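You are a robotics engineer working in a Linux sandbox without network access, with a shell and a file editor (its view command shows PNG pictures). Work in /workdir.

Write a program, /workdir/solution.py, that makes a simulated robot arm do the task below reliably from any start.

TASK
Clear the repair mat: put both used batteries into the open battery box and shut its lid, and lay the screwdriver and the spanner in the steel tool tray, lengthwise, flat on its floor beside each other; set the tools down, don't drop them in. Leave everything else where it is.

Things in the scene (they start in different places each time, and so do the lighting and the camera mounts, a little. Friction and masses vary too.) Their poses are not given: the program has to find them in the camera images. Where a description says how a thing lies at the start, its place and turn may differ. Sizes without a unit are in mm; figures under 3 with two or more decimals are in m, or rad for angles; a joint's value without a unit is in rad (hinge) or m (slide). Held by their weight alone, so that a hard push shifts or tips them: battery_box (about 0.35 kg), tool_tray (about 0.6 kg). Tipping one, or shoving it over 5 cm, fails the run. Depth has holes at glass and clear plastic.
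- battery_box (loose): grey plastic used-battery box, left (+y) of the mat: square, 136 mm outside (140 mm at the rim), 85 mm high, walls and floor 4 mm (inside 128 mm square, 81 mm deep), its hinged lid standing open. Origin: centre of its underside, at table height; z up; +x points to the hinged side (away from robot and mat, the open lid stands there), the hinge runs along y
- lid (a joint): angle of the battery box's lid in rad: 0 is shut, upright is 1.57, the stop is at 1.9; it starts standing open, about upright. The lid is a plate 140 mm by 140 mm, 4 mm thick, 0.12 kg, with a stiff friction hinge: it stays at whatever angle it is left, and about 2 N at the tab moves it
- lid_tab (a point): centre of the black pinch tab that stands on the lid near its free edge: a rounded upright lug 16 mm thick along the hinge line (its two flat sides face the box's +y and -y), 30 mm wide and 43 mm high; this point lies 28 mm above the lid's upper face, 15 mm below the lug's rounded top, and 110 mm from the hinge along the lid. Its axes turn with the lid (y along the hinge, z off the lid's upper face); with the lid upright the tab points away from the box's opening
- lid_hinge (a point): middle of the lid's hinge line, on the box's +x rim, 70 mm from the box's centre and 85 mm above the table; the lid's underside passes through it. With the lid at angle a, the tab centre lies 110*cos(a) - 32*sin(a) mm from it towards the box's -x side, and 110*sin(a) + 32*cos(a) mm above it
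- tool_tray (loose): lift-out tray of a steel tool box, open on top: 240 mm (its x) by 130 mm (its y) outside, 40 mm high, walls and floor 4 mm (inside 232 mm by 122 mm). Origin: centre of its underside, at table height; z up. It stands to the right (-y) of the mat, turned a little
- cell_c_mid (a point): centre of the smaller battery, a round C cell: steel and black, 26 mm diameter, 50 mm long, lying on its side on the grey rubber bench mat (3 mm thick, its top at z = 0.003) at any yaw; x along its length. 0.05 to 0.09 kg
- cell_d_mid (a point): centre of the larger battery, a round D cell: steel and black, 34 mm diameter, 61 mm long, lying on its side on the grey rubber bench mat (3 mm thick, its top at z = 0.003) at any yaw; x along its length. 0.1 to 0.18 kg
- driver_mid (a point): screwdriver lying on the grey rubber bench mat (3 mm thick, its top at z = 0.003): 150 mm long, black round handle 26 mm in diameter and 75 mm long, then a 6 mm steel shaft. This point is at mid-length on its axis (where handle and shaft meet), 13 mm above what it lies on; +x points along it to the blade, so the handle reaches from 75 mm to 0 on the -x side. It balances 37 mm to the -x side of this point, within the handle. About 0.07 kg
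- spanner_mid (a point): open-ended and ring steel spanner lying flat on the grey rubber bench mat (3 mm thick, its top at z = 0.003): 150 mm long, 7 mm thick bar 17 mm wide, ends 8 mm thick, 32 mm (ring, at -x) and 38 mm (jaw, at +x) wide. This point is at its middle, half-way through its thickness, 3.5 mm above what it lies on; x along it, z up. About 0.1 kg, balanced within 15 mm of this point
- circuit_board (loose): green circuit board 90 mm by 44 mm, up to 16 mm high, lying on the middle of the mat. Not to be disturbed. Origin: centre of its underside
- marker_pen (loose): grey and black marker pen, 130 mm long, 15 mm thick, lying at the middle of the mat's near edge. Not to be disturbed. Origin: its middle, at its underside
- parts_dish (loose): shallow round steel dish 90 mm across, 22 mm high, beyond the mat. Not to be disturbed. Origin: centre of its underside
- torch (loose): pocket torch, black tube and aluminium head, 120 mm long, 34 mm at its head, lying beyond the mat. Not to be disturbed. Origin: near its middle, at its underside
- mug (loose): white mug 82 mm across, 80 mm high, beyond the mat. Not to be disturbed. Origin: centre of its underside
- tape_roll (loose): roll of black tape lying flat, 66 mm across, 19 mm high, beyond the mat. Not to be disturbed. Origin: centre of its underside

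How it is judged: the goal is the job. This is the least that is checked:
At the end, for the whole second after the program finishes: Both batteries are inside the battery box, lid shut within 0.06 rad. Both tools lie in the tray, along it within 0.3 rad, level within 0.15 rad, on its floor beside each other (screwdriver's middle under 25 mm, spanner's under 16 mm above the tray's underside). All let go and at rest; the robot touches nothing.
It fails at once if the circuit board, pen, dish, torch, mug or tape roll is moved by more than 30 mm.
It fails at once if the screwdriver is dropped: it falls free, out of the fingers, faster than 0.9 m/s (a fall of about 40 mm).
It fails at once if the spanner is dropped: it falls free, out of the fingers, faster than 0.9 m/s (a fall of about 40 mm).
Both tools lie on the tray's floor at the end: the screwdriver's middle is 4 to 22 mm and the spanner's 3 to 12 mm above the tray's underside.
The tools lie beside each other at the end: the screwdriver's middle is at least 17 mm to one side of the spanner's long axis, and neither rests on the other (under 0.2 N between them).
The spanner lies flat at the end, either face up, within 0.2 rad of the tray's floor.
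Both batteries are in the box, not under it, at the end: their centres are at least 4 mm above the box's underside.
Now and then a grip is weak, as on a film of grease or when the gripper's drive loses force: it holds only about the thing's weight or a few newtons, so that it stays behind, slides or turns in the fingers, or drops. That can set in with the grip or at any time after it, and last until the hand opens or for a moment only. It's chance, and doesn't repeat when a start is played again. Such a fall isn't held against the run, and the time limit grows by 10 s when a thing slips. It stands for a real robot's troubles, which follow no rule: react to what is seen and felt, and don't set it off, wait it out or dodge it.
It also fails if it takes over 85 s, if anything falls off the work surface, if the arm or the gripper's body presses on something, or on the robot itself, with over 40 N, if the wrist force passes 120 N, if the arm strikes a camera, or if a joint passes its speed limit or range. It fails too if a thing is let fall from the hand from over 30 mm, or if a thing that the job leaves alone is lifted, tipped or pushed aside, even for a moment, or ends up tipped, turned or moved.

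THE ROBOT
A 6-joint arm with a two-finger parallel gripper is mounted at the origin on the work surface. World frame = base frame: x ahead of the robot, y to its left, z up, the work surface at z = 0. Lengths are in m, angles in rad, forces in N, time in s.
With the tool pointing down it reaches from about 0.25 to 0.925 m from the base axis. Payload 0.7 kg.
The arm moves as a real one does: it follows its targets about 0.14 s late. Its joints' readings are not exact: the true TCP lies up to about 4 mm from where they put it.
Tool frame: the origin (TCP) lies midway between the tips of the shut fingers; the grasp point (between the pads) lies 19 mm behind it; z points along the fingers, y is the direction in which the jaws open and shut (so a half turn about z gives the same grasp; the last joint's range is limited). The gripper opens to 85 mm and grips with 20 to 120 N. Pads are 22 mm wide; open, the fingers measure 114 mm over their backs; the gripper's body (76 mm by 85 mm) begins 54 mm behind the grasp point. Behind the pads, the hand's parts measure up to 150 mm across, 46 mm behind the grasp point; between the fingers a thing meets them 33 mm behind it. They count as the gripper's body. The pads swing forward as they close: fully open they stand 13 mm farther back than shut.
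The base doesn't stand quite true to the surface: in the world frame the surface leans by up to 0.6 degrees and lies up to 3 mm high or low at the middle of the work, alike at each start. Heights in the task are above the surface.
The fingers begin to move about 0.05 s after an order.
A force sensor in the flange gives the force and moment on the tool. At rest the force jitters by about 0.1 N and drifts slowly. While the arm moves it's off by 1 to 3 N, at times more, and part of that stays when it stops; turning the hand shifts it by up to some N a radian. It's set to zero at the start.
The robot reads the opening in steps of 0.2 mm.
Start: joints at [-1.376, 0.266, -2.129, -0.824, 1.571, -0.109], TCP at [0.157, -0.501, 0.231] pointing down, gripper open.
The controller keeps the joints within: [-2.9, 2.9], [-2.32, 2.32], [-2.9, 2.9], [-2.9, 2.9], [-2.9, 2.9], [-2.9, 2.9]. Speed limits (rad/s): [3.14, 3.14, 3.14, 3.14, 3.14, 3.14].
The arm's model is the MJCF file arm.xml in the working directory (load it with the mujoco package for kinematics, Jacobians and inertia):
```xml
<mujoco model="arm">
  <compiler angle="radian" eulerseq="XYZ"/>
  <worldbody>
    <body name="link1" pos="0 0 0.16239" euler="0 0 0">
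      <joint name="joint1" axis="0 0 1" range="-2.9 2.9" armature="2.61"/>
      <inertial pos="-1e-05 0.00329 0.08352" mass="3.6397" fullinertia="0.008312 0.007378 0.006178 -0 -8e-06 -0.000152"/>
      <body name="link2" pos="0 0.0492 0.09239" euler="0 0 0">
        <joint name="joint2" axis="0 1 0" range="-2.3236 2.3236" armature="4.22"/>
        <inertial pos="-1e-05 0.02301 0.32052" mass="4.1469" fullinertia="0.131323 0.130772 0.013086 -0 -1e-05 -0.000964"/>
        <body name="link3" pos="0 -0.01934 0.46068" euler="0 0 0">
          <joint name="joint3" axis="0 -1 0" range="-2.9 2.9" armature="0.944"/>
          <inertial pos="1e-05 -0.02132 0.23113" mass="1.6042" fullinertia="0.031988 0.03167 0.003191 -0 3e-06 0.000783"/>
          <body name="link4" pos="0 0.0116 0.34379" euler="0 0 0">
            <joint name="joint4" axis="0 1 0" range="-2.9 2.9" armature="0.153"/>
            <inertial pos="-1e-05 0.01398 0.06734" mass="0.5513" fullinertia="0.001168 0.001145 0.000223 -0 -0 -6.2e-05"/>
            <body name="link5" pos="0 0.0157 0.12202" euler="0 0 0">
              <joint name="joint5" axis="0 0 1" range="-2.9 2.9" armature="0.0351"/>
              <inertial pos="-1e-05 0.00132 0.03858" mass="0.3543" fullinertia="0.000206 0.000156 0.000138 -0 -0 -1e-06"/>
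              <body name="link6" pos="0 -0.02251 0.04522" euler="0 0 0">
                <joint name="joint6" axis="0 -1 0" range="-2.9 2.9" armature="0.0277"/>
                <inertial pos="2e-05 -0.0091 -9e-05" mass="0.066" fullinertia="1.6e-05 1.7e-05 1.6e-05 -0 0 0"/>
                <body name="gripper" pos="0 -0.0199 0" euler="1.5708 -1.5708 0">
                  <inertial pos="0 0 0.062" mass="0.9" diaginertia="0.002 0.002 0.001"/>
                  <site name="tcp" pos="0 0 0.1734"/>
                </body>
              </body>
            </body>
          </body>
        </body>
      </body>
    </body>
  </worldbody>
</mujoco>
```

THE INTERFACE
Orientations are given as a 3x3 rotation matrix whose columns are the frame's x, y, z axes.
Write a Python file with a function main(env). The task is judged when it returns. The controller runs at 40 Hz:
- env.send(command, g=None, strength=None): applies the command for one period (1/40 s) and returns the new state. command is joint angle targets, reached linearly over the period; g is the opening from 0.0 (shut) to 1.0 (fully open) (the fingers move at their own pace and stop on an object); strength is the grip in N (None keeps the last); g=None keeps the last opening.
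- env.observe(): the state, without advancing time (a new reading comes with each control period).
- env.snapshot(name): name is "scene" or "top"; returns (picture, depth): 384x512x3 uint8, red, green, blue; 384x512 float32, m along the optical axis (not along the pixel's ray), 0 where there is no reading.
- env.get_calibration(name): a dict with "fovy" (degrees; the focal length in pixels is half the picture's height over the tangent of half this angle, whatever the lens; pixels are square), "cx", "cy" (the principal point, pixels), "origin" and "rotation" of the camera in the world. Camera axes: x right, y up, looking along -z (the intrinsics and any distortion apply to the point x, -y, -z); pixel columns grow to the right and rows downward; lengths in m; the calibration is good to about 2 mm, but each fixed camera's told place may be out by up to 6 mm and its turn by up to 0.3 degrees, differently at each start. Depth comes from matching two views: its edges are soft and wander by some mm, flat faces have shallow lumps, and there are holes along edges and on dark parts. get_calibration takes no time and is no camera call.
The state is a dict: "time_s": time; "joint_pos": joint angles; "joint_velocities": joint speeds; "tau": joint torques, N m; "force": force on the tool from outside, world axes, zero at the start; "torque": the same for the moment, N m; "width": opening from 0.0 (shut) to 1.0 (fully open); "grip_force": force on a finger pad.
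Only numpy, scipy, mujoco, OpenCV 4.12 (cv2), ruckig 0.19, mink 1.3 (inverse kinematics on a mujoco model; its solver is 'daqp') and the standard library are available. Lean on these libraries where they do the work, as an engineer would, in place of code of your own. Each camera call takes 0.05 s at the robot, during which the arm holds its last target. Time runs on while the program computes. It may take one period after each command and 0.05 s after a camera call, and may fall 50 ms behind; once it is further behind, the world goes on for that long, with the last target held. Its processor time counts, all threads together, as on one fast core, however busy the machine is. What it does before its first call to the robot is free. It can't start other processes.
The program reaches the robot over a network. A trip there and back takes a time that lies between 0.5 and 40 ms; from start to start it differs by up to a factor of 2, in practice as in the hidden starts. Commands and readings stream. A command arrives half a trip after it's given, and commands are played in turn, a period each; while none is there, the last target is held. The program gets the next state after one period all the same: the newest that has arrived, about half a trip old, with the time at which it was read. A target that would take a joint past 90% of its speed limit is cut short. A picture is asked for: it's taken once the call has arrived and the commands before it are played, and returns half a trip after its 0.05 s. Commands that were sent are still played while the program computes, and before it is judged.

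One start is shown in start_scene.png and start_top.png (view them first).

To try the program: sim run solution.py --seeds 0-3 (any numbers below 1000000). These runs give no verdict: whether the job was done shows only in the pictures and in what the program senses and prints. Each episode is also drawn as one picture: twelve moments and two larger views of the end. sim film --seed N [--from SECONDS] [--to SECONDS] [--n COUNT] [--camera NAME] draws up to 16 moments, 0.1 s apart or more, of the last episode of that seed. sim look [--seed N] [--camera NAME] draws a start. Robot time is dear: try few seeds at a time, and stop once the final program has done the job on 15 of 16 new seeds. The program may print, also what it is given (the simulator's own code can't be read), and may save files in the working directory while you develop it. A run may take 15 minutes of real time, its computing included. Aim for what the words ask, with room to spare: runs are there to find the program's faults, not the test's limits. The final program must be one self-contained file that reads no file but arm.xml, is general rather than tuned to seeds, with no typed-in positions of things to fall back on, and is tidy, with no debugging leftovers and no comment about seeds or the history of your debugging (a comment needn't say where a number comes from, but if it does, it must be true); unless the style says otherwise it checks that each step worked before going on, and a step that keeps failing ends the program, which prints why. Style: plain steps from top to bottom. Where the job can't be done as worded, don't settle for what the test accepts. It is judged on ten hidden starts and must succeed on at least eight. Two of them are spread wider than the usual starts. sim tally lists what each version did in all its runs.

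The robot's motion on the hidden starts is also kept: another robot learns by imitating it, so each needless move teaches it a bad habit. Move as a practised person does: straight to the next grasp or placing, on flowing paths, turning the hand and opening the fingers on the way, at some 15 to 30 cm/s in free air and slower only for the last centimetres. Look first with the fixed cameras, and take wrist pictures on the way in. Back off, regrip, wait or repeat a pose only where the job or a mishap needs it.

View /workdir/start_scene.png

View /workdir/start_top.png

```bash
cd /workdir; ls -la; cat arm.xml | head -5; sim --help; sim run --help; sim film --help; sim look --help; nproc; python -c "import matplotlib"
```

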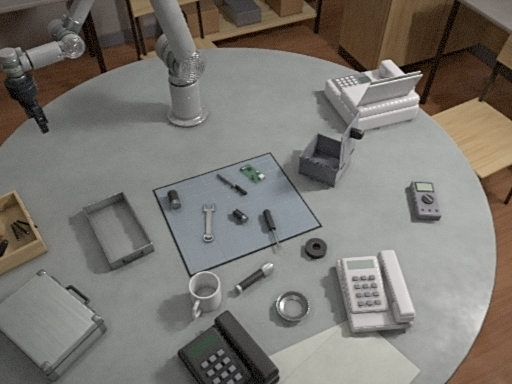

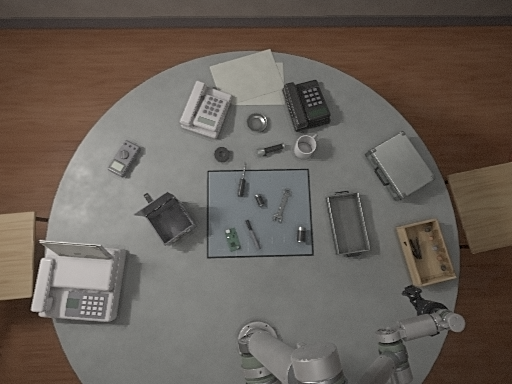

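```text
total 572
drwxr-xr-x  3 agent agent   4096 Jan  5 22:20 .
drwxr-xr-x 23 root  root    4096 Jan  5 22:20 ..
-rw-r--r--  1 agent agent   2070 Jan  1  1970 arm.xml
drwxr-xr-x  2 agent agent   4096 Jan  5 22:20 pics
-rw-r--r--  1 agent agent 295493 Jan  1  1970 start_scene.png
-rw-r--r--  1 agent agent 269054 Jan  1  1970 start_top.png
<mujoco model="arm">
  <compiler angle="radian" eulerseq="XYZ"/>
  <worldbody>
    <body name="link1" pos="0 0 0.16239" euler="0 0 0">
      <joint name="joint1" axis="0 0 1" range="-2.9 2.9" armature="2.61"/>
usage: sim [-h] {run,look,film,tally} ...

positional arguments:
  {run,look,film,tally}

options:
  -h, --help            show this help message and exit
usage: sim run [-h] [--seeds SEEDS] [--film] program

positional arguments:
  program

options:
  -h, --help     show this help message and exit
  --seeds SEEDS
  --film
usage: sim film [-h] [--seed SEED] [--from START] [--to STOP] [--n N]
                [--camera CAMERA]

options:
  -h, --help       show this help message and exit
  --seed SEED
  --from START
  --to STOP
  --n N
  --camera CAMERA
usage: sim look [-h] [--seed SEED] [--camera CAMERA]

options:
  -h, --help       show this help message and exit
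  --seed SEED
  --camera CAMERA
4
Traceback (most recent call last):
  File "<string>", line 1, in <module>
    import matplotlib
ModuleNotFoundError: No module named 'matplotlib'
```

```bash
cd /workdir; mkdir -p data dev; cat > dev/cap.py <<'E'
import numpy as np, pickle, time, os
def main(env):
    d={'st':env.observe()}
    for n in ('top','scene'):
        d[n]=[env.snapshot(n) for i in range(3)]
        d[n+'_cal']=env.get_calibration(n)
    print(d['st'], d['top_cal'], d['scene_cal'], env.observe()['time_s'])
    key='%.5f'%d['top_cal']['origin'][0]
    print('KEY',key)
    pickle.dump(d,open('/workdir/data/k%s.pkl'%key,'wb'))
E
time sim run dev/cap.py --seeds 0-3; ls data pics
```

```text
seed 0: ran (1.79 s)
  peaks (forces smoothed over 0.04 s; joint_speed as a share of its limit): {'wrist_N': 0.02, 'joint_speed': 0.0}
  printed:
    {'time_s': 0.0, 'joint_pos': array([-1.37609965,  0.26620229, -2.12906607, -0.82313444,  1.57080093,
           -0.10910428]), 'joint_velocities': array([ 1.47718424e-03, -8.94622326e-04, -3.38056678e-03, -1.36910507e-03,
           -2.52338383e-03,  3.90415544e-05]), 'tau': array([-6.17749861e-02, -1.65610595e+01,  9.20858442e+00, -2.52024664e+00,
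           -2.67487783e-03,  1.48217340e-03]), 'force': array([0., 0., 0.]), 'torque': array([-3.41022949e-05, -4.79830184e-04,  2.90254268e-04]), 'grip_force': 0.0, 'width': 0.9988875878220139} {'fovy': 61.58710375950186, 'cx': 256.2110640756068, 'cy': 185.4040507935012, 'origin': array([ 0.36043776, -0.00501075,  1.34885437]), 'rotation': array([[-0.00728854,  0.98145087, -0.19157524],
           [-0.99996631, -0.00787668, -0.00230867],
           [-0.00377482,  0.19155196,  0.98147522]])} {'fovy': 45.19846412429531, 'cx': 253.8651885284118, 'cy': 194.65577585110597, 'origin': array([ 1.36614241, -0.37041782,  1.15911301]), 'rotation': array([[ 0.43171434, -0.68970073,  0.58132231],
           [ 0.90196498,  0.32361771, -0.28588589],
           [ 0.00904951,  0.64775341,  0.76179632]])} 0.475
    KEY 0.36044
seed 1: ran (1.72 s)
  peaks (forces smoothed over 0.04 s; joint_speed as a share of its limit): {'wrist_N': 0.02, 'joint_speed': 0.0}
  printed:
    {'time_s': 0.0, 'joint_pos': array([-1.37609758,  0.26620419, -2.12906896, -0.8231365 ,  1.57080152,
           -0.10909881]), 'joint_velocities': array([-0.00067058,  0.0006194 , -0.00292248, -0.00020574,  0.00345319,
            0.00274903]), 'tau': array([-6.09242445e-02, -1.65662040e+01,  9.21052610e+00, -2.51966403e+00,
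            1.66031219e-03,  3.56625773e-03]), 'force': array([0., 0., 0.]), 'torque': array([0.0055615 , 0.00370746, 0.00209564]), 'grip_force': 0.0, 'width': 0.9988875878220139} {'fovy': 61.58710375950186, 'cx': 256.2110640756068, 'cy': 185.4040507935012, 'origin': array([0.34289837, 0.00545283, 1.36994041]), 'rotation': array([[-0.01978372,  0.97980204, -0.19898886],
           [-0.99975152, -0.02143166, -0.0061309 ],
           [-0.01027173,  0.19881812,  0.97998257]])} {'fovy': 45.19846412429531, 'cx': 253.8651885284118, 'cy': 194.65577585110597, 'origin': array([ 1.36899669, -0.39163287,  1.1206327 ]), 'rotation': array([[ 0.45491666, -0.66866721,  0.58816239],
           [ 0.89044245,  0.33207305, -0.31119084],
           [ 0.01277023,  0.66529066,  0.74647523]])} 0.4167
    KEY 0.34290
seed 2: ran (1.74 s)
  peaks (forces smoothed over 0.04 s; joint_speed as a share of its limit): {'wrist_N': 0.02, 'joint_speed': 0.0}
  printed:
    {'time_s': 0.0, 'joint_pos': array([-1.37609479,  0.26620426, -2.12906762, -0.82313463,  1.57079926,
           -0.10909715]), 'joint_velocities': array([-0.00105789, -0.00131973,  0.00170477,  0.00104412,  0.00194826,
           -0.00224471]), 'tau': array([-6.17608927e-02, -1.65696621e+01,  9.20843110e+00, -2.52032485e+00,
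           -2.31890058e-03, -2.91302791e-03]), 'force': array([0., 0., 0.]), 'torque': array([-8.53754067e-05,  8.07965124e-04,  6.09281210e-04]), 'grip_force': 0.0, 'width': 0.9988875878220139} {'fovy': 61.58710375950186, 'cx': 256.2110640756068, 'cy': 185.4040507935012, 'origin': array([0.35431927, 0.02238041, 1.37535551]), 'rotation': array([[ 0.01431873,  0.98066995, -0.19514462],
           [-0.99967962,  0.01811419,  0.01767867],
           [ 0.02087182,  0.19482896,  0.98061513]])} {'fovy': 45.19846412429531, 'cx': 253.8651885284118, 'cy': 194.65577585110597, 'origin': array([ 1.38547321, -0.36418747,  1.14494489]), 'rotation': array([[ 0.4301876 , -0.6848342 ,  0.58816728],
           [ 0.90269827,  0.33256135, -0.27301792],
           [-0.0086297 ,  0.64838651,  0.76126241]])} 0.4333
    KEY 0.35432
seed 3: ran (1.77 s)
  peaks (forces smoothed over 0.04 s; joint_speed as a share of its limit): {'wrist_N': 0.02, 'joint_speed': 0.0}
  printed:
    {'time_s': 0.0, 'joint_pos': array([-1.3760968 ,  0.26620389, -2.12906969, -0.82313486,  1.5708043 ,
           -0.1090999 ]), 'joint_velocities': array([-1.56938112e-03,  1.62371486e-03,  6.96081717e-05,  1.66237122e-03,
           -5.47231766e-04, -1.51534320e-03]), 'tau': array([-6.50444092e-02, -1.65754721e+01,  9.20754728e+00, -2.51592350e+00,
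           -4.67624747e-04, -6.49672491e-04]), 'force': array([0., 0., 0.]), 'torque': array([-0.00437826,  0.00068576,  0.00333766]), 'grip_force': 0.0, 'width': 0.9988875878220139} {'fovy': 61.58710375950186, 'cx': 256.2110640756068, 'cy': 185.4040507935012, 'origin': array([0.3673476 , 0.00557762, 1.3761996 ]), 'rotation': array([[ 0.0231266 ,  0.98565119, -0.16720313],
           [-0.99967693,  0.02103547, -0.01426701],
           [-0.01054509,  0.16747906,  0.98581924]])} {'fovy': 45.19846412429531, 'cx': 253.8651885284118, 'cy': 194.65577585110597, 'origin': array([ 1.38469509, -0.37963459,  1.14613869]), 'rotation': array([[ 4.32107691e-01, -6.86163549e-01,  5.85202979e-01],
           [ 9.01821790e-01,  3.28318448e-01, -2.80934968e-01],
           [ 6.34400909e-04,  6.49142959e-01,  7.60666166e-01]])} 0.4583
    KEY 0.36735
4 run
data:
k0.34290.pkl
k0.35432.pkl
k0.36044.pkl
k0.36735.pkl

pics:

real	0m5.530s
user	0m0.025s
sys	0m0.009s
```

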